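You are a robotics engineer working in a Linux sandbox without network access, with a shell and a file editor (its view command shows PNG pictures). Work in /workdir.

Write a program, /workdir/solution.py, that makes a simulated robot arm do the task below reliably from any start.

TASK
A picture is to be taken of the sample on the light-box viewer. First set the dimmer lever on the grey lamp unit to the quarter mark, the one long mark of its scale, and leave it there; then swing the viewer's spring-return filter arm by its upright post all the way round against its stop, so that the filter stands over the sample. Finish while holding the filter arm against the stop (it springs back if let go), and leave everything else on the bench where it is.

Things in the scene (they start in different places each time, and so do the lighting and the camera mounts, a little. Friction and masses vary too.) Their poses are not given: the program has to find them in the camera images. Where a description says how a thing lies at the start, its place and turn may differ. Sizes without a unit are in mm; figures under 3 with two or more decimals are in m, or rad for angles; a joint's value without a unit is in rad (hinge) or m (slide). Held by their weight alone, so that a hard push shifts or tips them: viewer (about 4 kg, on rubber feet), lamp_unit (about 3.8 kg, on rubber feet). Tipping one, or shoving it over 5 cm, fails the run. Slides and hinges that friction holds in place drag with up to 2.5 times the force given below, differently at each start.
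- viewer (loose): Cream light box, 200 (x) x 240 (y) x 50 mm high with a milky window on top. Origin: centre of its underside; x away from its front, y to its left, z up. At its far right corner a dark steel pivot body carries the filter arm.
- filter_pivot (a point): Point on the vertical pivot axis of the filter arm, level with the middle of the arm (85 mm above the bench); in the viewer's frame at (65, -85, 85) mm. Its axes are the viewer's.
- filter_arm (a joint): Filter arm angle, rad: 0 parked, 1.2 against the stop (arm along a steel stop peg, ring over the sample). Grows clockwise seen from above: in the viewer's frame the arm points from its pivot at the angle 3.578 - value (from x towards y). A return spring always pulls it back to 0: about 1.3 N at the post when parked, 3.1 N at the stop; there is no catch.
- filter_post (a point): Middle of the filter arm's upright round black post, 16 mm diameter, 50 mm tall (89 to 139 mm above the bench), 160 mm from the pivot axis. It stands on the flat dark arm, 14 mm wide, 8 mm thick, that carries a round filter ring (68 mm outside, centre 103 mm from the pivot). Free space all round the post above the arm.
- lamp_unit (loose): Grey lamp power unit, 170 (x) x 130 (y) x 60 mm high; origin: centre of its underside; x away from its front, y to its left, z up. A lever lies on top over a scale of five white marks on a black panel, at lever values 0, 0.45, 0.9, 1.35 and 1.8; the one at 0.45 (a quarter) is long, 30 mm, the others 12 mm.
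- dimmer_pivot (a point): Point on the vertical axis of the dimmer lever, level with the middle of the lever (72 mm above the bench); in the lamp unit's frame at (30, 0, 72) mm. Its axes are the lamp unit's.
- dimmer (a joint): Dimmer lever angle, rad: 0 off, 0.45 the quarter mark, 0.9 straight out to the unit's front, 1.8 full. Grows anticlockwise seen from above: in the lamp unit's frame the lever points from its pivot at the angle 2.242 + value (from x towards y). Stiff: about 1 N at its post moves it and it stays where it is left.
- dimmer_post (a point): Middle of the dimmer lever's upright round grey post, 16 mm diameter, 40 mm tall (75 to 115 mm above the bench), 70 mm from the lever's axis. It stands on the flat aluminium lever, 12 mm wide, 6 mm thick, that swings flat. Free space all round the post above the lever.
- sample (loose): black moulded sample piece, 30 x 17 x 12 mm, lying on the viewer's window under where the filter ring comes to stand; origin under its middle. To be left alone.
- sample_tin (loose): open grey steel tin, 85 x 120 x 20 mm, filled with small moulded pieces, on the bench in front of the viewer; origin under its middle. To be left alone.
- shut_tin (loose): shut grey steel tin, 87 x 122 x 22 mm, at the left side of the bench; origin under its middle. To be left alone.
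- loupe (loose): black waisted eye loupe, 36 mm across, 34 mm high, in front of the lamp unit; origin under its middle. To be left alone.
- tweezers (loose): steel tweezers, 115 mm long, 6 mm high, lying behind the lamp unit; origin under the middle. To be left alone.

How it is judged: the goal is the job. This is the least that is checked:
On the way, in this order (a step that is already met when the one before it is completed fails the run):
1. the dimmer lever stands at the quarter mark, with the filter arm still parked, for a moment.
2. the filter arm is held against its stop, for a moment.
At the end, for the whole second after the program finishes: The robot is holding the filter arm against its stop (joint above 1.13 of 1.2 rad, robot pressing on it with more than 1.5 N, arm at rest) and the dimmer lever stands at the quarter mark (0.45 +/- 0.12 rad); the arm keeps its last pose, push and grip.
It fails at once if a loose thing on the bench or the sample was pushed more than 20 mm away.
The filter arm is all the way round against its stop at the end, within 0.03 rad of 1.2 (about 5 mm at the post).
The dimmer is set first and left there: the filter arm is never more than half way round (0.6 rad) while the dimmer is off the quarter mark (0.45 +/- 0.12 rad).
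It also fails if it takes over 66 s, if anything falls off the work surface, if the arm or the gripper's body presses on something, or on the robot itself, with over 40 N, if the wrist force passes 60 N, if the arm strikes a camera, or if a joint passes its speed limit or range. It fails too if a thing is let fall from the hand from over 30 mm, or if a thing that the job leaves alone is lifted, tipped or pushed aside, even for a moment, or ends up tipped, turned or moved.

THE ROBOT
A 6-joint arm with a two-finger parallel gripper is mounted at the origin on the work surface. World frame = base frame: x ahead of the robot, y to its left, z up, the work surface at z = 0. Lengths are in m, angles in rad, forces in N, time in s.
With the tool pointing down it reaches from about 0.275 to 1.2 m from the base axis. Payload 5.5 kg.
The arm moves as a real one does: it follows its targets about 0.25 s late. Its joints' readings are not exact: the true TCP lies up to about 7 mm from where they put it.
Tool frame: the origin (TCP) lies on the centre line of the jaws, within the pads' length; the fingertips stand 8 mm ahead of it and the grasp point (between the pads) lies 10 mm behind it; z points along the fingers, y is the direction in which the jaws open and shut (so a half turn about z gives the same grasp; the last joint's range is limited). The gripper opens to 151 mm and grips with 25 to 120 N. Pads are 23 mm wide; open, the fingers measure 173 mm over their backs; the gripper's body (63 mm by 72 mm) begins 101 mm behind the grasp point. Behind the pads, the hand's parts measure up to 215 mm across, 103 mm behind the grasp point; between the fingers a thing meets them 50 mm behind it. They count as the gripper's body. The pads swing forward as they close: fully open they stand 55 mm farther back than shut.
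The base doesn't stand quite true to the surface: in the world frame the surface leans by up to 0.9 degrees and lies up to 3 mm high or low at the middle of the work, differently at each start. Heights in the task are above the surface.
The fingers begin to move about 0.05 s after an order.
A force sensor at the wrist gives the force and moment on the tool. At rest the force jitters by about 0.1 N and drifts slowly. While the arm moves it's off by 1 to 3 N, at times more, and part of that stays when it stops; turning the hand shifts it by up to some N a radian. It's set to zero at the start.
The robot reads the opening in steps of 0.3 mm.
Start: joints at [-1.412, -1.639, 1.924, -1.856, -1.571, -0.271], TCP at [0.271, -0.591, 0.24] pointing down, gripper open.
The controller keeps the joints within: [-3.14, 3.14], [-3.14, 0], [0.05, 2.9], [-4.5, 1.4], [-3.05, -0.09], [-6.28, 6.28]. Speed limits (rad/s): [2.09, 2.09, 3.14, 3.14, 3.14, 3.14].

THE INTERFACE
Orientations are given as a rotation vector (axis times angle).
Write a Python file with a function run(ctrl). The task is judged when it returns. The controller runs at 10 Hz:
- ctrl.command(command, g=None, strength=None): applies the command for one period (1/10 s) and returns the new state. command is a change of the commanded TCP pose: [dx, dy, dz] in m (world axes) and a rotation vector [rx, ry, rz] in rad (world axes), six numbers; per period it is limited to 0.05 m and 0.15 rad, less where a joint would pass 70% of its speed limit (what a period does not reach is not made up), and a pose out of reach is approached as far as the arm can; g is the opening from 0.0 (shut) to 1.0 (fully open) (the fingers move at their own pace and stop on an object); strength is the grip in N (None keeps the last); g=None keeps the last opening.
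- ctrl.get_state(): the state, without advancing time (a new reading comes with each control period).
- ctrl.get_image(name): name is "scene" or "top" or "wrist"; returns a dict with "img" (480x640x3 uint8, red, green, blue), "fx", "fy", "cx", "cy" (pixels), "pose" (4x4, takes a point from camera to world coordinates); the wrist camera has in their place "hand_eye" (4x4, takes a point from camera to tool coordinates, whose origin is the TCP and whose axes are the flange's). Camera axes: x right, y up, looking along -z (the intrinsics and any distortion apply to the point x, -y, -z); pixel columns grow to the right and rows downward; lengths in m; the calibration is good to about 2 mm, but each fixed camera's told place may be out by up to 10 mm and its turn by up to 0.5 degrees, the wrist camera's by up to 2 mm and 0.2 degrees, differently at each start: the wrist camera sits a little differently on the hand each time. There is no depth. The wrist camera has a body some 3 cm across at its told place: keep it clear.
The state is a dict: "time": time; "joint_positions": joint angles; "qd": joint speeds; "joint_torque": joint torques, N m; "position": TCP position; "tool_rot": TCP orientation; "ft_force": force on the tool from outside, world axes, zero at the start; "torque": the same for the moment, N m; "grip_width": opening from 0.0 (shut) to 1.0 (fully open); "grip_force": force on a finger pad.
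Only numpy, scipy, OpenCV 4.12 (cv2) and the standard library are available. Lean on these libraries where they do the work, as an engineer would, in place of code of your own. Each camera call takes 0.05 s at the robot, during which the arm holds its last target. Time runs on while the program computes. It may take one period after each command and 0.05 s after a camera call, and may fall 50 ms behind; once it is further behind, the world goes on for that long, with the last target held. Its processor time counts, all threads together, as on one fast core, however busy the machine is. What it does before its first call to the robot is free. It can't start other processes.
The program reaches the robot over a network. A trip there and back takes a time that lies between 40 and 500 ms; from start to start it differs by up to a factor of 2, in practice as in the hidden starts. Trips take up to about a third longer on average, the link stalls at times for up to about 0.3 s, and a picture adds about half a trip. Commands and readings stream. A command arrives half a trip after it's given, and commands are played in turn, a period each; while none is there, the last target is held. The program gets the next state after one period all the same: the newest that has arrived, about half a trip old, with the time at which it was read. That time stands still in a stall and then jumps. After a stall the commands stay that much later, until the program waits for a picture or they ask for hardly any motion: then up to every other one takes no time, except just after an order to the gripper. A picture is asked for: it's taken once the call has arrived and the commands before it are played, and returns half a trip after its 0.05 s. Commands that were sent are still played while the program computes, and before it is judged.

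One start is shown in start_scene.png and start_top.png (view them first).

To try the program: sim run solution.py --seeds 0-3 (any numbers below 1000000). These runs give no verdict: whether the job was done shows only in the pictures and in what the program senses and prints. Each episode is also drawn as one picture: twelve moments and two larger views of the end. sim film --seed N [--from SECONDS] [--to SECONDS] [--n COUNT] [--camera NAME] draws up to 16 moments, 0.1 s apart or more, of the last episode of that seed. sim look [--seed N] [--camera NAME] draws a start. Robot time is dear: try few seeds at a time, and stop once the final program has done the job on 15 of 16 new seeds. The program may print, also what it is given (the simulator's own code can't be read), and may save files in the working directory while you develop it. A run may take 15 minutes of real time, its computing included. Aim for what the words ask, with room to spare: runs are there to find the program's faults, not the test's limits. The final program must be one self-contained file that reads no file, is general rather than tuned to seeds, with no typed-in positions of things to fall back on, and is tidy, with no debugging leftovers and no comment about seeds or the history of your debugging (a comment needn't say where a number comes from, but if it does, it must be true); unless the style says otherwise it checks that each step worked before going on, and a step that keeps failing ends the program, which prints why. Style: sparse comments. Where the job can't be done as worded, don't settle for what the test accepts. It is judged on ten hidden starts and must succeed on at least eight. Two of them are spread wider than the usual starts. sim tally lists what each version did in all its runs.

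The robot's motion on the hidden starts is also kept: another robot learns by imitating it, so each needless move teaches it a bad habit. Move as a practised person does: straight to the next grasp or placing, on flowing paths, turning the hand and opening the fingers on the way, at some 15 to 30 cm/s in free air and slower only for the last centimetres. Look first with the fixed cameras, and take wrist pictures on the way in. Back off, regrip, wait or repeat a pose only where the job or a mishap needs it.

View /workdir/start_scene.png

View /workdir/start_top.png

```bash
cd /workdir; ls -la; sim --help; sim run --help; sim look --help; sim film --help; python3 -V; nproc
```

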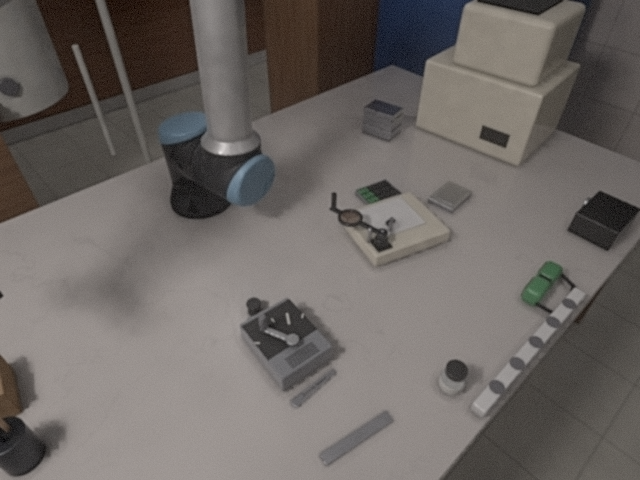

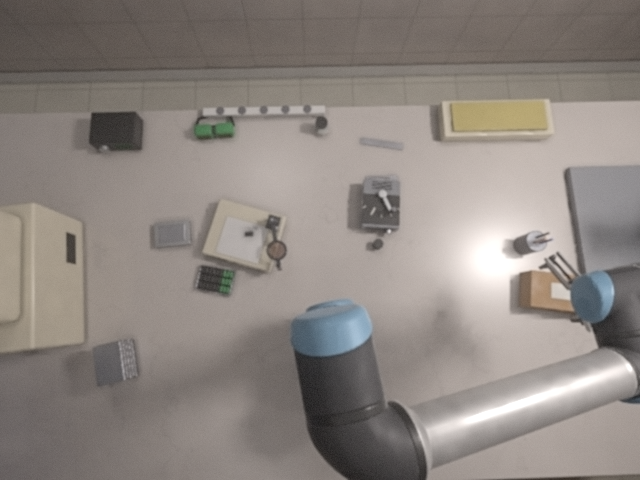

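```text
total 776
drwxr-xr-x  3 agent agent   4096 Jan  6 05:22 .
drwxr-xr-x 23 root  root    4096 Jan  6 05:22 ..
drwxr-xr-x  2 agent agent   4096 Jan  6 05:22 pics
-rw-r--r--  1 agent agent 420318 Jan  1  1970 start_scene.png
-rw-r--r--  1 agent agent 359690 Jan  1  1970 start_top.png
usage: sim [-h] {run,look,film,tally} ...

positional arguments:
  {run,look,film,tally}

options:
  -h, --help            show this help message and exit
usage: sim run [-h] [--seeds SEEDS] [--film] program

positional arguments:
  program

options:
  -h, --help     show this help message and exit
  --seeds SEEDS
  --film
usage: sim look [-h] [--seed SEED] [--camera CAMERA]

options:
  -h, --help       show this help message and exit
  --seed SEED
  --camera CAMERA
usage: sim film [-h] [--seed SEED] [--from START] [--to STOP] [--n N]
                [--camera CAMERA]

options:
  -h, --help       show this help message and exit
  --seed SEED
  --from START
  --to STOP
  --n N
  --camera CAMERA
Python 3.13.15
4
```

```bash
cd /workdir; for s in 1 2 3; do sim look --seed $s; done; sim look --seed 1 --camera wrist; ls pics; sim tally; python3 -c "import cv2,scipy,numpy;print(cv2.__version__,scipy.__version__,numpy.__version__)"; pip list 2>/dev/null
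```

```text
picture: /workdir/pics/look_1.png
picture: /workdir/pics/look_2.png
picture: /workdir/pics/look_3.png
picture: /workdir/pics/look_4.png
look_1.png
look_2.png
look_3.png
look_4.png
no runs yet
4.12.0 1.16.1 2.3.5
```

View /workdir/pics/look_1.png

View /workdir/pics/look_2.png

View /workdir/pics/look_3.png

View /workdir/pics/look_4.png

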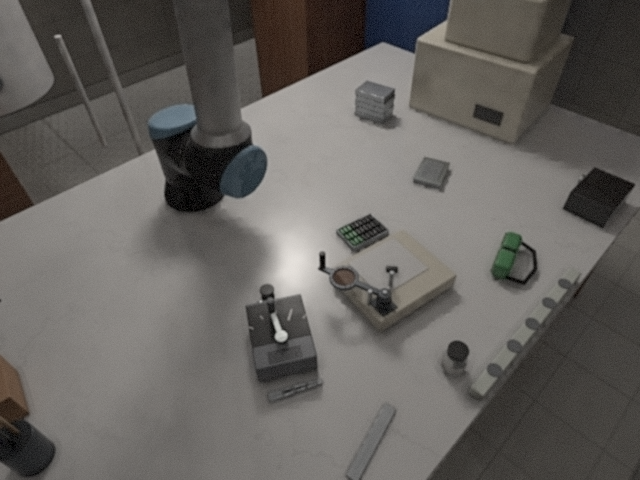

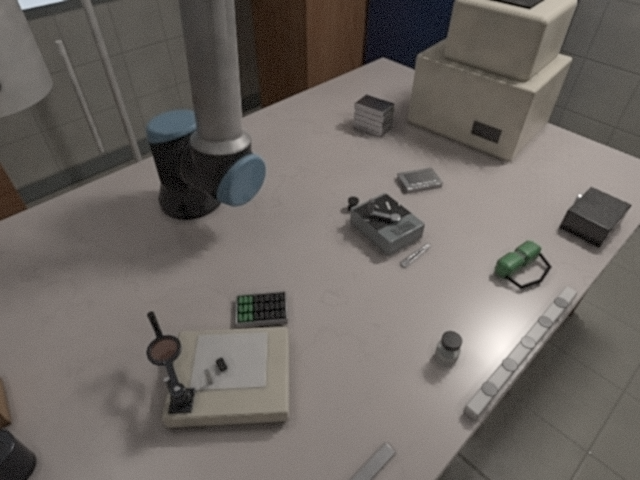

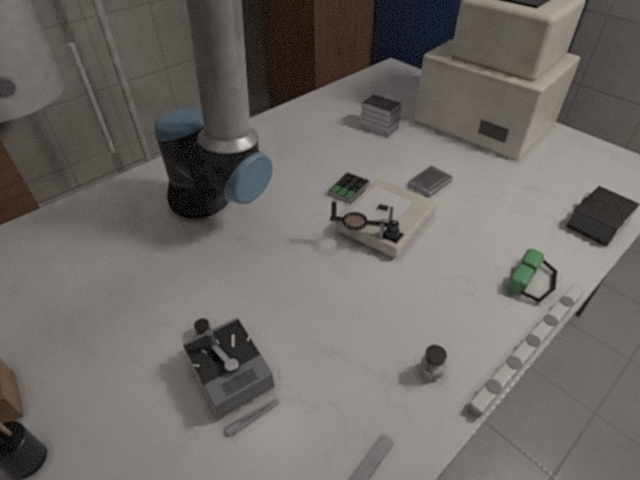

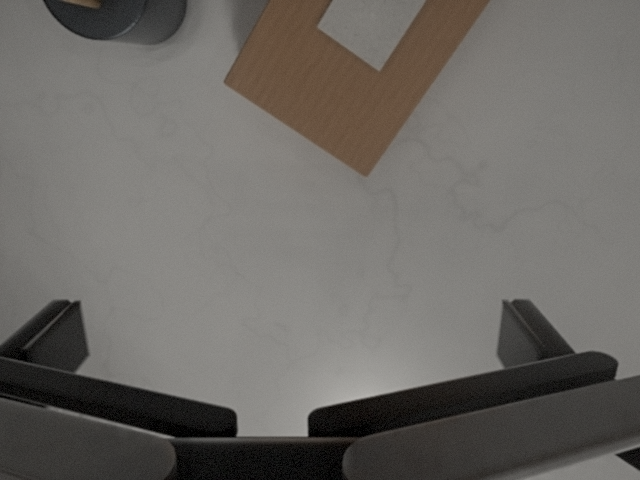

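```bash
cd /workdir; mkdir -p data; cat > probe.py <<'E'
import numpy as np, pickle, time, os
def run(ctrl):
    s=ctrl.get_state()
    d={'state':s}
    for n in ('top','scene','wrist'):
        d[n]=ctrl.get_image(n)
        print(n,{k:(np.round(v,4).tolist() if k!='img' else 0) for k,v in d[n].items()}, ctrl.get_state()['time'])
    print(s)
    k=len(os.listdir('data'))
    pickle.dump(d,open('data/p%d_%d.pkl'%(time.time_ns()//1000000,os.getpid()),'wb'))
E
sim run probe.py --seeds 0-3; ls -la data pics
```

```text
seed 0: ran (1.79 s)
  peaks (forces smoothed over 0.04 s; joint_speed as a share of its limit): {'wrist_N': 0.04, 'joint_speed': 0.0}
  printed:
    top {'img': 0, 'fx': 400.3367, 'fy': 400.3367, 'cx': 314.586, 'cy': 237.4044, 'pose': [[0.0177, 0.9762, -0.2159, 0.2048], [-0.9998, 0.0162, -0.0086, 0.0628], [-0.0049, 0.2161, 0.9764, 1.3857], [0.0, 0.0, 0.0, 1.0]]} 0.125
    scene {'img': 0, 'fx': 452.6072, 'fy': 452.6072, 'cx': 325.4471, 'cy': 243.6443, 'pose': [[0.6842, -0.5092, 0.5221, 1.0818], [0.7292, 0.4669, -0.5002, -0.5042], [0.0109, 0.723, 0.6908, 0.8905], [0.0, 0.0, 0.0, 1.0]]} 0.2667
    wrist {'img': 0, 'fx': 514.9306, 'fy': 514.9306, 'cx': 327.1049, 'cy': 245.7183, 'hand_eye': [[0.0001, 0.943, 0.3328, 0.0898], [1.0, -0.0, -0.0002, 0.0101], [-0.0002, 0.3328, -0.943, -0.2164], [0.0, 0.0, 0.0, 1.0]]} 0.4583
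    {'time': 0.0, 'joint_positions': array([-1.41201359, -1.63870738,  1.92422582, -1.8562948 , -1.57079988,
           -0.2710353 ]), 'qd': array([ 9.19979325e-04, -3.55516269e-04, -7.39611719e-04, -6.42181556e-04,
           -1.49632135e-03,  3.52277018e-05]), 'joint_torque': array([-2.94018461e-01, -3.99697458e+01, -4.71904610e+01, -4.55753858e+00,
           -8.00776348e-03,  9.84669940e-03]), 'position': array([ 0.27083463, -0.59088789,  0.23999762]), 'tool_rot': array([-2.64406982e+00,  1.69659085e+00,  2.50662743e-05]), 'ft_force': array([0., 0., 0.]), 'torque': array([-3.72108151e-05, -5.23568056e-04,  3.16711762e-04]), 'grip_force': 0.0, 'grip_width': 0.9990716180371354}
seed 1: ran (1.68 s)
  peaks (forces smoothed over 0.04 s; joint_speed as a share of its limit): {'wrist_N': 0.04, 'joint_speed': 0.0}
  printed:
    top {'img': 0, 'fx': 400.3367, 'fy': 400.3367, 'cx': 314.586, 'cy': 237.4044, 'pose': [[-0.0961, 0.9729, -0.2103, 0.2158], [-0.9954, -0.0943, 0.0185, 0.0976], [-0.0018, 0.2111, 0.9775, 1.3651], [0.0, 0.0, 0.0, 1.0]]} 0.0917
    scene {'img': 0, 'fx': 452.6072, 'fy': 452.6072, 'cx': 325.4471, 'cy': 243.6443, 'pose': [[0.7045, -0.4977, 0.5059, 1.0784], [0.7094, 0.5148, -0.4814, -0.4741], [-0.0209, 0.698, 0.7158, 0.8826], [0.0, 0.0, 0.0, 1.0]]} 0.225
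    wrist {'img': 0, 'fx': 514.9306, 'fy': 514.9306, 'cx': 327.1049, 'cy': 245.7183, 'hand_eye': [[0.0001, 0.943, 0.3328, 0.0898], [1.0, -0.0, -0.0002, 0.0101], [-0.0002, 0.3328, -0.943, -0.2164], [0.0, 0.0, 0.0, 1.0]]} 0.3583
    {'time': 0.0, 'joint_positions': array([-1.41199708, -1.63869224,  1.92420296, -1.85631115, -1.57079538,
           -0.27099191]), 'qd': array([-5.37819241e-04,  3.45533967e-05, -8.53296653e-04, -4.85569261e-04,
            2.09940048e-03,  9.68624712e-04]), 'joint_torque': array([ 5.04832394e-01, -4.05897952e+01, -4.70613461e+01, -4.53156523e+00,
            6.15322589e-02,  2.30118358e-02]), 'position': array([ 0.27084927, -0.59090282,  0.24000537]), 'tool_rot': array([ 2.64405550e+00, -1.69663185e+00,  5.41350163e-06]), 'ft_force': array([0., 0., 0.]), 'torque': array([0.00606845, 0.0040454 , 0.00228666]), 'grip_force': 0.0, 'grip_width': 0.9990716180371354}
seed 2: ran (1.78 s)
  peaks (forces smoothed over 0.04 s; joint_speed as a share of its limit): {'wrist_N': 0.05, 'joint_speed': 0.0}
  printed:
    top {'img': 0, 'fx': 400.3367, 'fy': 400.3367, 'cx': 314.586, 'cy': 237.4044, 'pose': [[0.1191, 0.9677, -0.2223, 0.1965], [-0.9928, 0.1135, -0.0378, 0.0517], [-0.0113, 0.2252, 0.9742, 1.3658], [0.0, 0.0, 0.0, 1.0]]} 0.2083
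    scene {'img': 0, 'fx': 452.6072, 'fy': 452.6072, 'cx': 325.4471, 'cy': 243.6443, 'pose': [[0.6979, -0.5094, 0.5034, 1.0504], [0.7158, 0.4733, -0.5135, -0.4765], [0.0233, 0.7187, 0.695, 0.8786], [0.0, 0.0, 0.0, 1.0]]} 0.3333
    wrist {'img': 0, 'fx': 514.9306, 'fy': 514.9306, 'cx': 327.1049, 'cy': 245.7183, 'hand_eye': [[0.0001, 0.943, 0.3328, 0.0898], [1.0, -0.0, -0.0002, 0.0101], [-0.0002, 0.3328, -0.943, -0.2164], [0.0, 0.0, 0.0, 1.0]]} 0.4583
    {'time': 0.0, 'joint_positions': array([-1.41197501, -1.6386917 ,  1.92421365, -1.85629658, -1.5708132 ,
           -0.27097831]), 'qd': array([-0.00047949, -0.00047806,  0.00019299,  0.0006448 ,  0.00032665,
           -0.00099834]), 'joint_torque': array([-4.77459701e-01, -3.98932135e+01, -4.72147088e+01, -4.56272218e+00,
           -1.59401613e-02, -1.78604342e-02]), 'position': array([ 0.27085359, -0.5908865 ,  0.23999615]), 'tool_rot': array([-2.64406059e+00,  1.69661929e+00,  4.24706374e-05]), 'ft_force': array([0., 0., 0.]), 'torque': array([-9.31576154e-05,  8.81613420e-04,  6.64818907e-04]), 'grip_force': 0.0, 'grip_width': 0.9990716180371354}
seed 3: ran (1.64 s)
  peaks (forces smoothed over 0.04 s; joint_speed as a share of its limit): {'wrist_N': 0.03, 'joint_speed': 0.0}
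  printed:
    top {'img': 0, 'fx': 400.3367, 'fy': 400.3367, 'cx': 314.586, 'cy': 237.4044, 'pose': [[0.0149, 0.9805, -0.1958, 0.2078], [-0.9999, 0.0138, -0.007, 0.0566], [-0.0041, 0.1959, 0.9806, 1.393], [0.0, 0.0, 0.0, 1.0]]} 0.0917
    scene {'img': 0, 'fx': 452.6072, 'fy': 452.6072, 'cx': 325.4471, 'cy': 243.6443, 'pose': [[0.6838, -0.5223, 0.5095, 1.0579], [0.7296, 0.4797, -0.4875, -0.4704], [0.0102, 0.7051, 0.709, 0.8882], [0.0, 0.0, 0.0, 1.0]]} 0.2
    wrist {'img': 0, 'fx': 514.9306, 'fy': 514.9306, 'cx': 327.1049, 'cy': 245.7183, 'hand_eye': [[0.0001, 0.943, 0.3328, 0.0898], [1.0, -0.0, -0.0002, 0.0101], [-0.0002, 0.3328, -0.943, -0.2164], [0.0, 0.0, 0.0, 1.0]]} 0.325
    {'time': 0.0, 'joint_positions': array([-1.41199098, -1.63869467,  1.92419704, -1.85629831, -1.57077323,
           -0.27100063]), 'qd': array([-0.00065009,  0.00070808,  0.00041378,  0.00048104,  0.00059692,
           -0.00066416]), 'joint_torque': array([-6.79721856e-01, -4.05859064e+01, -4.70901784e+01, -4.50958917e+00,
           -3.90878910e-02, -3.45857950e-03]), 'position': array([ 0.27086115, -0.59089791,  0.24000931]), 'tool_rot': array([-2.64405692e+00,  1.69660510e+00, -2.66408644e-05]), 'ft_force': array([0., 0., 0.]), 'torque': array([-0.00477735,  0.00074827,  0.0036419 ]), 'grip_force': 0.0, 'grip_width': 0.9990716180371354}
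4 run
data:
total 10824
drwxr-xr-x 2 agent agent    4096 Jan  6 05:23 .
drwxr-xr-x 4 agent agent    4096 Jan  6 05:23 ..
-rw-r--r-- 1 agent agent 2766392 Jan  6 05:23 p1799212990677_1113.pkl
-rw-r--r-- 1 agent agent 2766392 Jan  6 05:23 p1799212990760_1115.pkl
-rw-r--r-- 1 agent agent 2766392 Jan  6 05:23 p1799212990838_1114.pkl
-rw-r--r-- 1 agent agent 2766392 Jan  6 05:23 p1799212991230_1112.pkl

pics:
total 1616
drwxr-xr-x 2 agent agent   4096 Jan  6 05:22 .
drwxr-xr-x 4 agent agent   4096 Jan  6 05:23 ..
-rw-r--r-- 1 agent agent 424030 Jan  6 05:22 look_1.png
-rw-r--r-- 1 agent agent 420866 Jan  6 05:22 look_2.png
-rw-r--r-- 1 agent agent 417951 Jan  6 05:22 look_3.png
-rw-r--r-- 1 agent agent 374516 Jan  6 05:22 look_4.png
```

```bash
cd /workdir; mv data/p*_1112.pkl data/s0.pkl; mv data/p*_1113.pkl data/s1.pkl; mv data/p*_1114.pkl data/s2.pkl; mv data/p*_1115.pkl data/s3.pkl
cat > dv.py <<'E'
import numpy as np, pickle, cv2
def proj(c,P,T=None):
    T=c['pose'] if T is None else T
    q=(P-T[:3,3])@T[:3,:3]
    return np.stack([c['cx']+c['fx']*q[...,0]/-q[...,2], c['cy']-c['fy']*q[...,1]/-q[...,2]],-1)
def bird(c,z,res=0.0015):
    xs=np.arange(1.0,0.2,-res); ys=np.arange(0.65,-0.65,-res)
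    X,Y=np.meshgrid(xs,ys,indexing='ij')
    uv=proj(c,np.stack([X,Y,X*0+z],-1)).astype('f')
    return cv2.remap(c['img'],uv[...,0],uv[...,1],cv2.INTER_CUBIC)
if __name__=='__main__':
  rows=[]
  for s in range(4):
    d=pickle.load(open(f'data/s{s}.pkl','rb'))
    print(d['top']['pose'][:3,3])
    rows.append(np.hstack([bird(d['top'],.055),bird(d['scene'],.055)]))
  cv2.imwrite('a.png',np.vstack(rows[:2])[...,::-1]);cv2.imwrite('b.png',np.vstack(rows[2:])[...,::-1])
E
python3 dv.py
```

View /workdir/a.png

View /workdir/b.png

```text
[0.20476891 0.0627565  1.38566192]
[0.20779443 0.05664352 1.3930026 ]
[0.19652783 0.05171492 1.365845  ]
[0.21575013 0.09763046 1.36509736]
```

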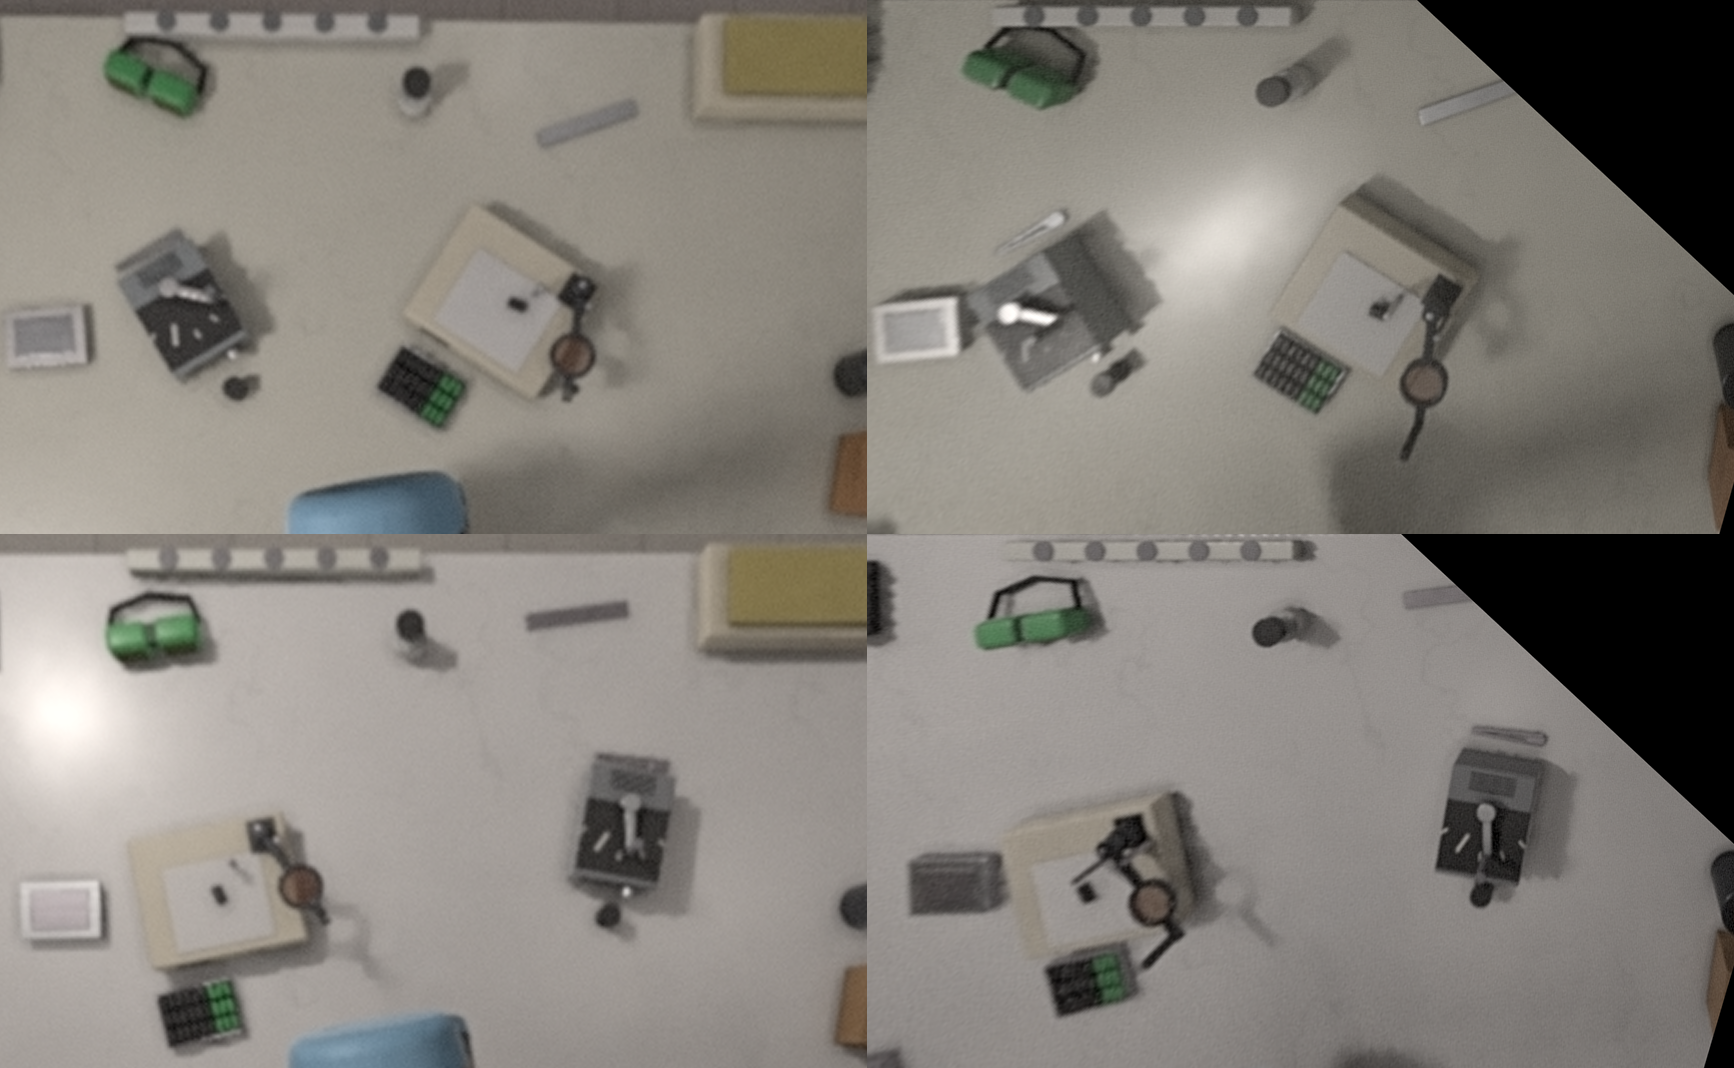

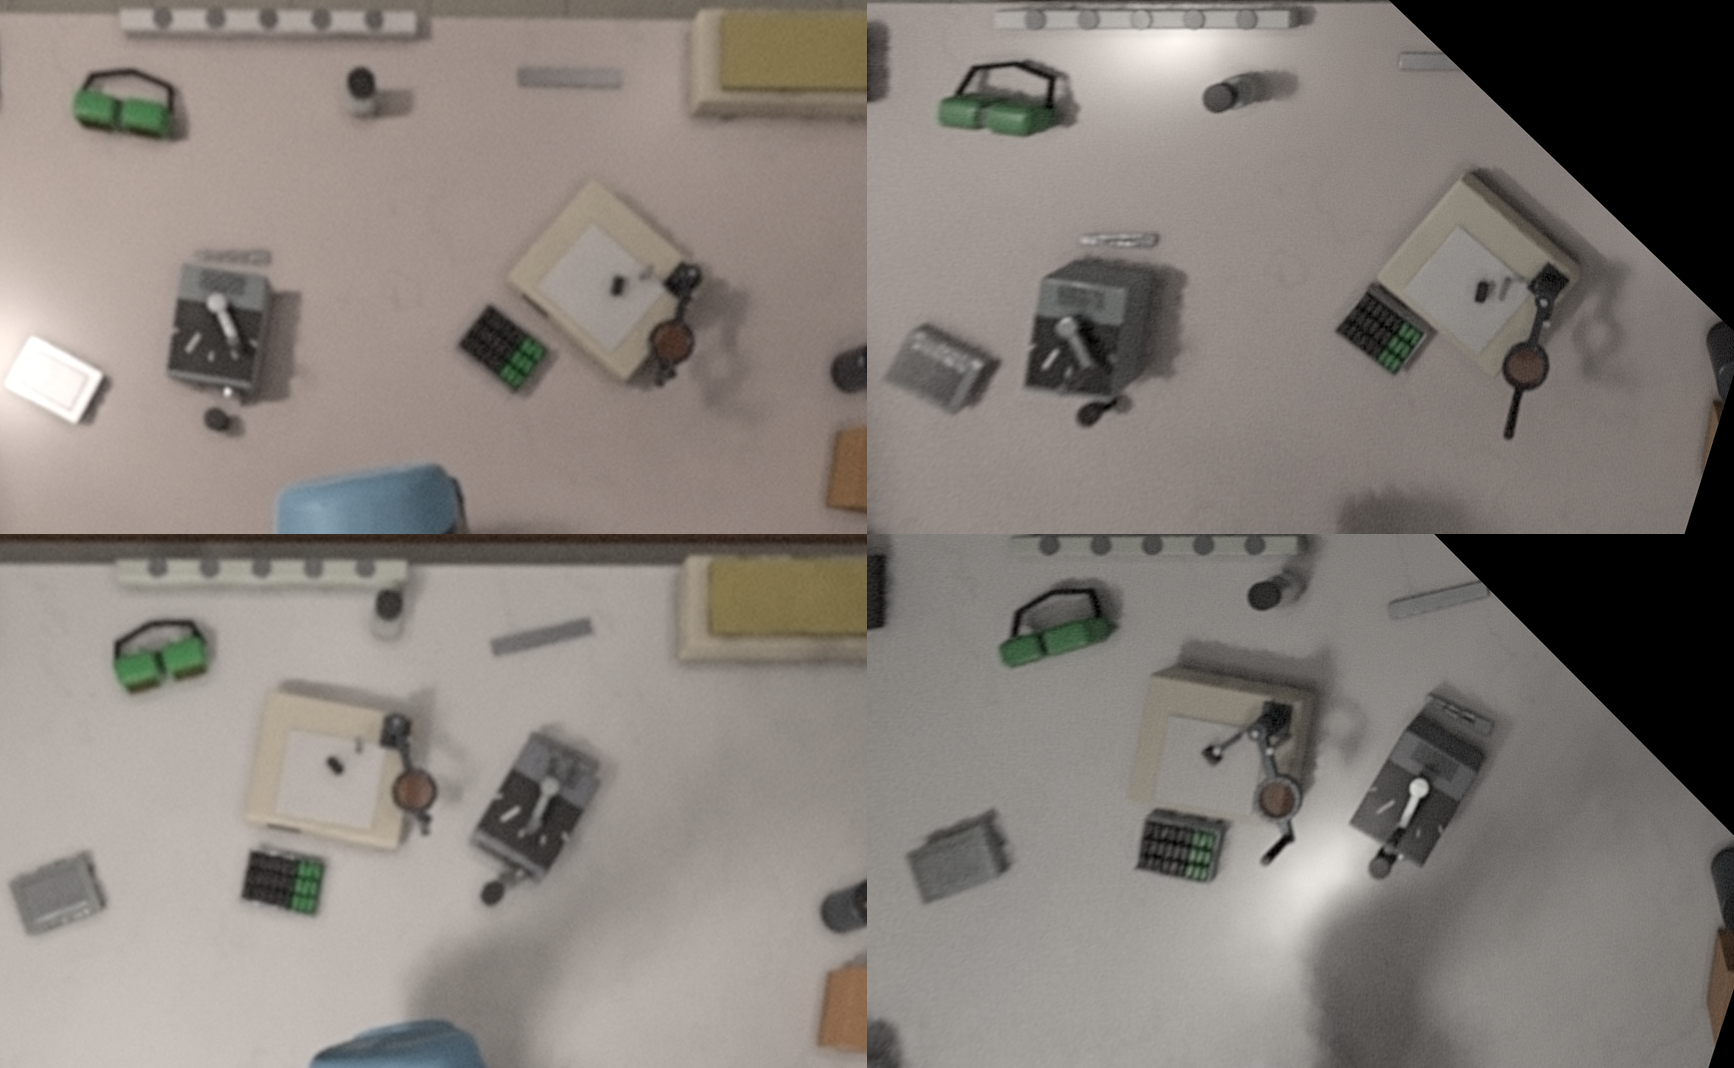

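```bash
cd /workdir; cat > survey.py <<'E'
import numpy as np, pickle
from scipy.spatial.transform import Rotation as R
def run(ctrl):
    s=ctrl.get_state(); log=[]; pics=[]
    cur=np.r_[s['position'], np.arctan2(*R.from_rotvec(s['tool_rot']).as_matrix()[1::-1,0])]
    def cmd(t,g=None):
        nonlocal cur
        d=t-cur; cur=t.copy()
        s=ctrl.command([d[0],d[1],d[2],0,0,d[3]],g); log.append((cur.copy(),g,s))
    def go(t,T,g=None,pic=()):
        a=cur.copy(); t=np.array(t,float); n=int(T*10)
        for i in range(1,n+1):
            u=i/n; cmd(a+(t-a)*(3*u*u-2*u**3),g)
            if i in pic: snap()
    def snap():
        im=ctrl.get_image('wrist'); s=ctrl.get_state(); pics.append((im,s,len(log)))
    def rest():
        for i in range(7): cmd(cur)
        snap()
    go([.50,-.12,.24,-.55],2.6,.3); rest()
    go([.50,-.12,.17,-.55],1); rest()
    go([.44,-.20,.17,-.1],1.2,pic=(6,12)); rest()
    go([.56,-.14,.17,1.3],1.6); rest()
    go([.52,.36,.17,.52],2.6); rest()
    go([.52,.36,.15,1.9],1.6,.12); rest()
    go([.48,.42,.17,-.3],2.4,.3,pic=(10,18)); rest()
    pickle.dump((log,pics),open('data/survey0.pkl','wb'))
E
sim run survey.py --seeds 0; python3 - <<'E'
import pickle,cv2,numpy as np
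log,pics=pickle.load(open('/workdir/data/survey0.pkl','rb'))
ims=[p[0]['img'] for p in pics]; print(len(ims))
ims+= [ims[0]*0]*(12-len(ims))
cv2.imwrite('/workdir/a.png',np.vstack([np.hstack(ims[i:i+3]) for i in (0,3)])[...,::-1])
cv2.imwrite('/workdir/b.png',np.vstack([np.hstack(ims[i:i+3]) for i in (6,9)])[...,::-1])
for i,(c,g,s) in enumerate(log[:90]):
    print(i,round(s['time'],3),c.round(4),s['position'].round(4),s['ft_force'].round(1),round(s['grip_width'],3))
    for p in pics:
        if p[2]==i+1: print('  pic',round(p[1]['time'],3),p[1]['position'].round(4))
E
```

View /workdir/a.png

View /workdir/b.png

```text
seed 0: ran (21.14 s)
  peaks (forces smoothed over 0.04 s; joint_speed as a share of its limit): {'wrist_N': 0.73, 'joint_speed': 0.43}
seed 0 drawn, picture: /workdir/pics/film_5_0.png
1 run
11
0 0.067 [ 0.2718 -0.5889  0.24   -1.1384] [ 0.2708 -0.5909  0.24  ] [ 0.   0.1 -0. ] 0.999
1 0.167 [ 0.2747 -0.583   0.24   -1.131 ] [ 0.2709 -0.5907  0.24  ] [-0.1 -0.   0.2] 0.953
2 0.267 [ 0.2793 -0.5735  0.24   -1.1192] [ 0.2715 -0.5896  0.24  ] [-0.3 -0.7 -0.3] 0.868
3 0.358 [ 0.2854 -0.5609  0.24   -1.1033] [ 0.2729 -0.5868  0.24  ] [-0.9  0.1  0.4] 0.768
4 0.467 [ 0.293  -0.5453  0.24   -1.0838] [ 0.2757 -0.581   0.24  ] [-0.6 -0.7 -0.4] 0.629
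5 0.567 [ 0.3018 -0.5272  0.24   -1.0611] [ 0.2796 -0.5731  0.24  ] [-0.4  0.3 -1.8] 0.507
6 0.667 [ 0.3117 -0.5069  0.24   -1.0355] [ 0.2851 -0.5621  0.2401] [-0.6 -0.1  0.3] 0.401
7 0.717 [ 0.3226 -0.4846  0.24   -1.0076] [ 0.2884 -0.5555  0.2401] [-1.4 -1.2 -0.5] 0.348
8 0.867 [ 0.3342 -0.4607  0.24   -0.9776] [ 0.3004 -0.5315  0.2402] [-0.8 -1.4 -0.8] 0.3
9 0.967 [ 0.3465 -0.4355  0.24   -0.946 ] [ 0.3099 -0.5124  0.2403] [-1.8 -1.2 -1.3] 0.3
10 1.067 [ 0.3592 -0.4093  0.24   -0.9131] [ 0.3204 -0.4912  0.2403] [-0.7  1.4 -0.1] 0.3
11 1.167 [ 0.3722 -0.3826  0.24   -0.8795] [ 0.3318 -0.4683  0.2404] [ 0.2 -0.6 -0.9] 0.3
12 1.267 [ 0.3854 -0.3554  0.24   -0.8455] [ 0.3439 -0.444   0.2404] [-1.   0.1  0. ] 0.3
13 1.367 [ 0.3986 -0.3283  0.24   -0.8115] [ 0.3564 -0.4186  0.2404] [-0.5  2.3 -1.3] 0.3
14 1.458 [ 0.4117 -0.3015  0.24   -0.7778] [ 0.3683 -0.3947  0.2404] [-0.2 -0.5 -1. ] 0.3
15 1.567 [ 0.4244 -0.2754  0.24   -0.745 ] [ 0.3825 -0.3659  0.2403] [-1.4  0.2 -0.1] 0.3
16 1.667 [ 0.4366 -0.2502  0.24   -0.7134] [ 0.3955 -0.3392  0.2402] [ 0.5 -0.7  0.1] 0.3
17 1.767 [ 0.4483 -0.2263  0.24   -0.6834] [ 0.4085 -0.3127  0.2402] [-0.8  2.4 -1.3] 0.3
18 1.867 [ 0.4591 -0.204   0.24   -0.6554] [ 0.4211 -0.2867  0.2401] [ 0.5 -0.  -0.1] 0.3
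19 1.967 [ 0.469  -0.1837  0.24   -0.6299] [ 0.4333 -0.2615  0.2401] [ 1.1 -0.8 -0.5] 0.3
20 2.067 [ 0.4778 -0.1655  0.24   -0.6072] [ 0.4448 -0.2375  0.2401] [-0.1 -0.7 -0.8] 0.3
21 2.167 [ 0.4854 -0.15    0.24   -0.5877] [ 0.4556 -0.2149  0.2401] [-0.9  0.4 -0.8] 0.3
22 2.267 [ 0.4916 -0.1374  0.24   -0.5718] [ 0.4655 -0.1941  0.24  ] [-0.6  1.2  0.8] 0.3
23 2.367 [ 0.4961 -0.1279  0.24   -0.56  ] [ 0.4743 -0.1754  0.24  ] [-1.   0.4 -0.8] 0.3
24 2.458 [ 0.499  -0.122   0.24   -0.5526] [ 0.4814 -0.1604  0.24  ] [-0.5  0.7 -0.8] 0.3
25 2.558 [ 0.5  -0.12  0.24 -0.55] [ 0.4878 -0.1467  0.24  ] [-0.2  0.6  0.4] 0.3
26 2.667 [ 0.5  -0.12  0.24 -0.55] [ 0.4931 -0.1352  0.24  ] [-0.2  0.7 -0.5] 0.3
27 2.767 [ 0.5  -0.12  0.24 -0.55] [ 0.4963 -0.1282  0.24  ] [ 0.5  1.5 -1. ] 0.3
28 2.867 [ 0.5  -0.12  0.24 -0.55] [ 0.4982 -0.1241  0.24  ] [-0.4 -0.2  0. ] 0.3
29 2.967 [ 0.5  -0.12  0.24 -0.55] [ 0.4991 -0.122   0.24  ] [-0.   0.4  0.3] 0.3
30 3.058 [ 0.5  -0.12  0.24 -0.55] [ 0.4996 -0.121   0.24  ] [ 0.1  0.2 -0.1] 0.3
31 3.167 [ 0.5  -0.12  0.24 -0.55] [ 0.4998 -0.1204  0.24  ] [-0.2  0.  -0.6] 0.3
32 3.267 [ 0.5  -0.12  0.24 -0.55] [ 0.4999 -0.1202  0.24  ] [ 0.   0.  -0.2] 0.3
  pic 3.45 [ 0.5    -0.1201  0.24  ]
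33 3.55 [ 0.5   -0.12   0.238 -0.55 ] [ 0.5  -0.12  0.24] [-0.2 -0.1 -0.2] 0.3
34 3.65 [ 0.5    -0.12    0.2327 -0.55  ] [ 0.5    -0.12    0.2398] [-0.4 -0.  -0.2] 0.3
35 3.75 [ 0.5    -0.12    0.2249 -0.55  ] [ 0.5001 -0.1201  0.2388] [-0.3  0.1 -0.2] 0.3
36 3.85 [ 0.5    -0.12    0.2154 -0.55  ] [ 0.5001 -0.1201  0.2359] [-0.1 -0.3  0.6] 0.3
37 3.95 [ 0.5   -0.12   0.205 -0.55 ] [ 0.5002 -0.1201  0.2309] [-0.7  0.5  0.1] 0.3
38 4.042 [ 0.5    -0.12    0.1946 -0.55  ] [ 0.5002 -0.1201  0.2244] [-0.6  0.2  0.9] 0.3
39 4.15 [ 0.5    -0.12    0.1851 -0.55  ] [ 0.5002 -0.1201  0.2151] [-0.1 -0.5 -0.1] 0.3
40 4.242 [ 0.5    -0.12    0.1773 -0.55  ] [ 0.5002 -0.1201  0.2064] [ 0.  -0.6  0.7] 0.3
41 4.35 [ 0.5   -0.12   0.172 -0.55 ] [ 0.5002 -0.1201  0.1961] [-0.6 -0.7 -1.2] 0.3
42 4.45 [ 0.5  -0.12  0.17 -0.55] [ 0.5001 -0.1201  0.1875] [ 0.1  0.5 -1. ] 0.3
43 4.55 [ 0.5  -0.12  0.17 -0.55] [ 0.5001 -0.12    0.1803] [ 0.1  0.8 -0.9] 0.3
44 4.65 [ 0.5  -0.12  0.17 -0.55] [ 0.5    -0.12    0.1754] [-0.4 -0.  -0.7] 0.3
45 4.75 [ 0.5  -0.12  0.17 -0.55] [ 0.5    -0.12    0.1726] [-0.7 -0.4  0. ] 0.3
46 4.85 [ 0.5  -0.12  0.17 -0.55] [ 0.5    -0.12    0.1712] [-0.5 -0.3 -0.4] 0.3
47 4.942 [ 0.5  -0.12  0.17 -0.55] [ 0.5    -0.12    0.1707] [-0.4  0.2 -0.1] 0.3
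48 5.042 [ 0.5  -0.12  0.17 -0.55] [ 0.5    -0.12    0.1703] [-0.7 -0.1 -0.3] 0.3
49 5.15 [ 0.5  -0.12  0.17 -0.55] [ 0.5    -0.12    0.1701] [-0.8 -0.  -0.3] 0.3
  pic 5.3 [ 0.5    -0.12    0.1701]
50 5.4 [ 0.4988 -0.1216  0.17   -0.5411] [ 0.5  -0.12  0.17] [-0.7  0.1 -0.3] 0.3
51 5.5 [ 0.4956 -0.1259  0.17   -0.5167] [ 0.4999 -0.1202  0.17  ] [-0.8 -0.  -0.3] 0.3
52 5.608 [ 0.4906 -0.1325  0.17   -0.4797] [ 0.4993 -0.121   0.17  ] [-0.4  0.6  0.1] 0.3
53 5.708 [ 0.4844 -0.1407  0.17   -0.4333] [ 0.4975 -0.1234  0.17  ] [ 0.3 -0.6  0.3] 0.3
54 5.808 [ 0.4774 -0.1501  0.17   -0.3807] [ 0.4943 -0.1277  0.17  ] [0.2 0.5 0.1] 0.3
55 5.908 [ 0.47  -0.16   0.17  -0.325] [ 0.4898 -0.1338  0.17  ] [ 0.3 -0.4  0.3] 0.3
  pic 6.075 [ 0.4801 -0.1469  0.17  ]
56 6.175 [ 0.4626 -0.1699  0.17   -0.2693] [ 0.4754 -0.1531  0.17  ] [-1.3 -0.6  1. ] 0.3
57 6.275 [ 0.4556 -0.1793  0.17   -0.2167] [ 0.4722 -0.1573  0.17  ] [-1.1  0.4 -0.2] 0.3
58 6.375 [ 0.4494 -0.1875  0.17   -0.1703] [ 0.4681 -0.1628  0.17  ] [ 0.3  0.3 -0.3] 0.3
59 6.475 [ 0.4444 -0.1941  0.17   -0.1333] [ 0.4628 -0.17    0.17  ] [-1.1  0.3  0.1] 0.3
60 6.575 [ 0.4412 -0.1984  0.17   -0.1089] [ 0.457  -0.1778  0.17  ] [-1.5 -0.3 -0.1] 0.3
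61 6.675 [ 0.44 -0.2   0.17 -0.1 ] [ 0.4515 -0.1851  0.17  ] [-0.5 -0.2  0.3] 0.3
  pic 6.842 [ 0.4446 -0.1941  0.17  ]
62 6.95 [ 0.44 -0.2   0.17 -0.1 ] [ 0.4422 -0.1972  0.17  ] [-1.1 -0.2  0.4] 0.3
63 7.042 [ 0.44 -0.2   0.17 -0.1 ] [ 0.4411 -0.1986  0.17  ] [-0.8 -0.4 -0.1] 0.3
64 7.15 [ 0.44 -0.2   0.17 -0.1 ] [ 0.4405 -0.1994  0.17  ] [-0.7  0.3  0.2] 0.3
65 7.25 [ 0.44 -0.2   0.17 -0.1 ] [ 0.4402 -0.1997  0.17  ] [-0.7  0.3 -0.5] 0.3
66 7.342 [ 0.44 -0.2   0.17 -0.1 ] [ 0.4401 -0.1999  0.17  ] [-0.4 -0.  -0.3] 0.3
67 7.442 [ 0.44 -0.2   0.17 -0.1 ] [ 0.4401 -0.2     0.17  ] [-0.6  0.2 -0.3] 0.3
68 7.55 [ 0.44 -0.2   0.17 -0.1 ] [ 0.44 -0.2   0.17] [-0.4  0.1 -0.2] 0.3
  pic 7.7 [ 0.44 -0.2   0.17]
69 7.8 [ 0.4413 -0.1993  0.17   -0.0843] [ 0.44 -0.2   0.17] [-0.2  0.2 -0.3] 0.3
70 7.908 [ 0.4452 -0.1974  0.17   -0.0398] [ 0.4402 -0.1999  0.17  ] [-0.5  0.4 -0.1] 0.3
71 8.008 [ 0.4511 -0.1945  0.17    0.0292] [ 0.4409 -0.1996  0.17  ] [-1.  -0.4 -0.3] 0.3
72 8.108 [ 0.4588 -0.1906  0.17    0.1188] [ 0.443  -0.1985  0.17  ] [-0.9 -0.2  0.4] 0.3
73 8.2 [ 0.4678 -0.1861  0.17    0.2247] [ 0.4464 -0.1969  0.17  ] [-2.   0.1  0.2] 0.3
74 8.308 [ 0.478 -0.181  0.17   0.343] [ 0.4523 -0.194   0.1701] [-1.4 -0.8 -0.1] 0.3
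75 8.4 [ 0.4888 -0.1756  0.17    0.4694] [ 0.4589 -0.1908  0.1701] [-1.2 -0.6  1.1] 0.3
76 8.508 [ 0.5  -0.17  0.17  0.6 ] [ 0.4681 -0.1862  0.1701] [-1.5  1.7 -0.2] 0.3
77 8.608 [ 0.5112 -0.1644  0.17    0.7306] [ 0.4777 -0.1815  0.1701] [-1.1 -2.  -1.7] 0.3
78 8.7 [ 0.522 -0.159  0.17   0.857] [ 0.4872 -0.1768  0.1702] [-1.2 -1.7  0.5] 0.3
79 8.8 [ 0.5322 -0.1539  0.17    0.9753] [ 0.4979 -0.1715  0.1702] [-0.   0.  -0.8] 0.3
80 8.9 [ 0.5412 -0.1494  0.17    1.0812] [ 0.5087 -0.1661  0.1702] [-0.7 -1.8 -0.6] 0.3
81 9.0 [ 0.5489 -0.1455  0.17    1.1708] [ 0.5192 -0.1608  0.1702] [-1.1 -1.8  1.1] 0.3
82 9.108 [ 0.5548 -0.1426  0.17    1.2398] [ 0.5299 -0.1554  0.1702] [-1.7 -1.  -0.2] 0.3
83 9.208 [ 0.5587 -0.1407  0.17    1.2843] [ 0.5387 -0.1509  0.1702] [-1.7 -2.  -1.3] 0.3
84 9.308 [ 0.56 -0.14  0.17  1.3 ] [ 0.5461 -0.1472  0.1701] [-0.7 -1.4 -0.8] 0.3
85 9.408 [ 0.56 -0.14  0.17  1.3 ] [ 0.5518 -0.1443  0.1702] [-1.2 -0.8  1.2] 0.3
86 9.45 [ 0.56 -0.14  0.17  1.3 ] [ 0.5537 -0.1433  0.1701] [-0.5 -0.5  0.6] 0.3
87 9.6 [ 0.56 -0.14  0.17  1.3 ] [ 0.5577 -0.1412  0.17  ] [ 0.  -1.2  0.8] 0.3
88 9.708 [ 0.56 -0.14  0.17  1.3 ] [ 0.559  -0.1405  0.17  ] [-0.9 -1.2 -0.4] 0.3
89 9.808 [ 0.56 -0.14  0.17  1.3 ] [ 0.5595 -0.1403  0.17  ] [-0.8 -1.3 -0. ] 0.3
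```

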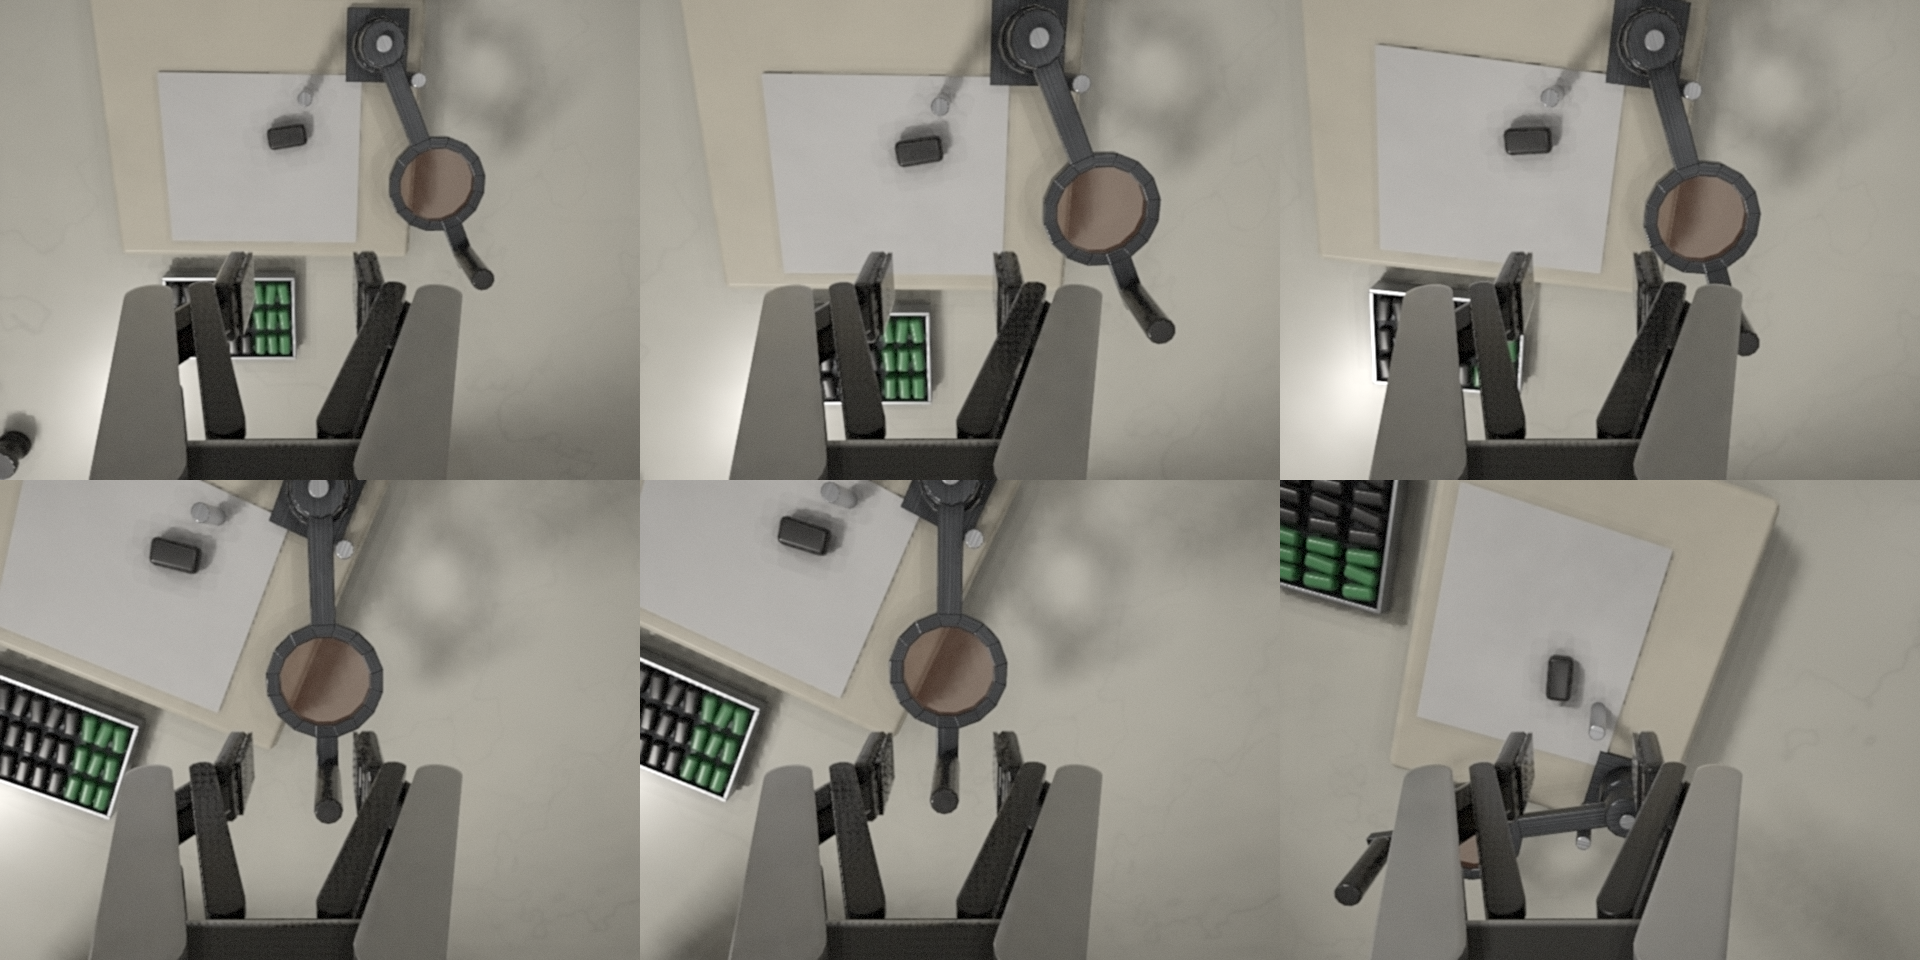

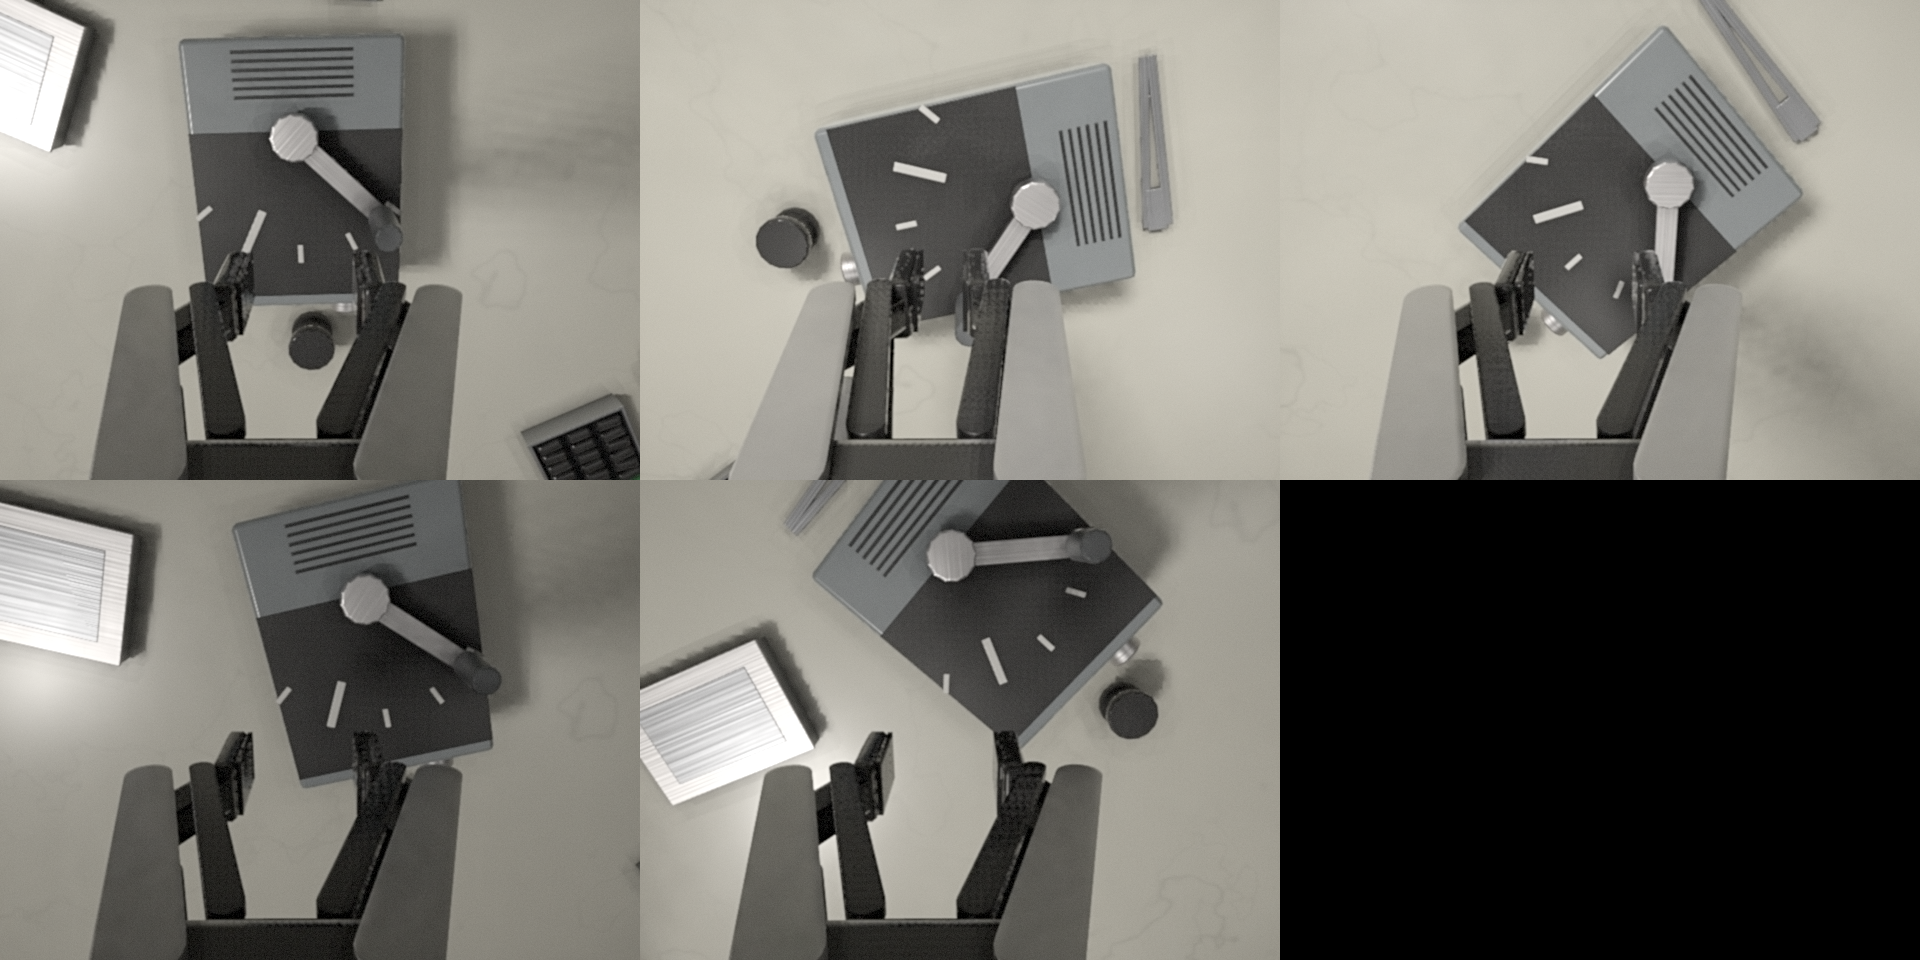

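```bash
cd /workdir; cat > rect.py <<'E'
import numpy as np, pickle, cv2
from scipy.spatial.transform import Rotation as R
from dv import proj
log,pics=pickle.load(open('data/survey0.pkl','rb'))
def campose(im,s):
    T=np.eye(4);T[:3,:3]=R.from_rotvec(s['tool_rot']).as_matrix();T[:3,3]=s['position'];return T@im['hand_eye']
def ray(i,u,v):
    im,s,_=pics[i];T=campose(im,s);d=T[:3,:3]@[(u-im['cx'])/im['fx'],-(v-im['cy'])/im['fy'],-1];return T[:3,3],d/np.linalg.norm(d)
def tri(*obs):
    A=np.zeros((3,3));b=np.zeros(3)
    for o in obs:
        c,d=ray(*o);M=np.eye(3)-np.outer(d,d);A+=M;b+=M@c
    return np.linalg.solve(A,b)
def rect(i,pose,z,h=.13,res=.0003):
    im,s,_=pics[i];a=np.arange(h,-h,-res);X,Y=np.meshgrid(a,a,indexing='ij');c,sn=np.cos(pose[2]),np.sin(pose[2])
    uv=proj(im,np.stack([pose[0]+c*X-sn*Y,pose[1]+sn*X+c*Y,X*0+z],-1),campose(im,s)).astype('f')
    o=cv2.remap(im['img'],uv[...,0],uv[...,1],cv2.INTER_CUBIC)
    for k in range(-140,141,20):
        p=int(round((h-k/1000)/res))
        cv2.line(o,(p,0),(p,12),(255,0,0));cv2.line(o,(0,p),(12,p),(255,0,0))
        cv2.putText(o,str(k),(p-10,24),0,.35,(255,0,0));cv2.putText(o,str(k),(14,p+4),0,.35,(255,0,0))
    return o
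if __name__=='__main__':
    print('hub',tri((6,294,138),(7,396,204),(10,311,76)))
    print('long mark inner',tri((6,262,212),(7,306,178),(10,346,159)))
    print('post top',tri((6,388,237),(10,457,66)))
    print('vpivot',tri((0,384,44),(1,399,38),(4,309,1),(5,347,341)))
    print('vpost',tri((0,483,279),(1,520,329),(4,304,320),(5,67,413)))
    print('win fl',tri((0,159,71),(1,124,72),(5,392,68)))
    print('win nl',tri((0,172,241),(1,144,273),(5,180,1)))
    print('win nr',tri((0,356,242),(4,203,218),(5,138,236)))
    print('stop',tri((0,305,99),(1,300,105),(4,193,12),(5,317,250)))
    print('park',tri((0,419,80),(1,441,84),(4,334,58),(5,303,362)))
    print('ring',tri((0,437,183),(1,462,208),(4,309,189)))
E
python3 rect.py
```

```text
hub [0.55957373 0.39291515 0.09491756]
long mark inner [0.50907645 0.38814127 0.08326558]
post top [0.54376034 0.32474302 0.1266638 ]
vpivot [ 0.56163172 -0.21326726  0.10665329]
vpost [ 0.40502526 -0.19388309  0.14607961]
win fl [ 0.63109472 -0.068816    0.0595593 ]
win nl [ 0.52278686 -0.00157604  0.06771072]
win nr [ 0.44157129 -0.12624496  0.05804139]
stop [ 0.56046272 -0.15303046  0.10225642]
park [ 0.53154886 -0.22203115  0.10490359]
ring [ 0.4604925  -0.20147565  0.09010468]
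```

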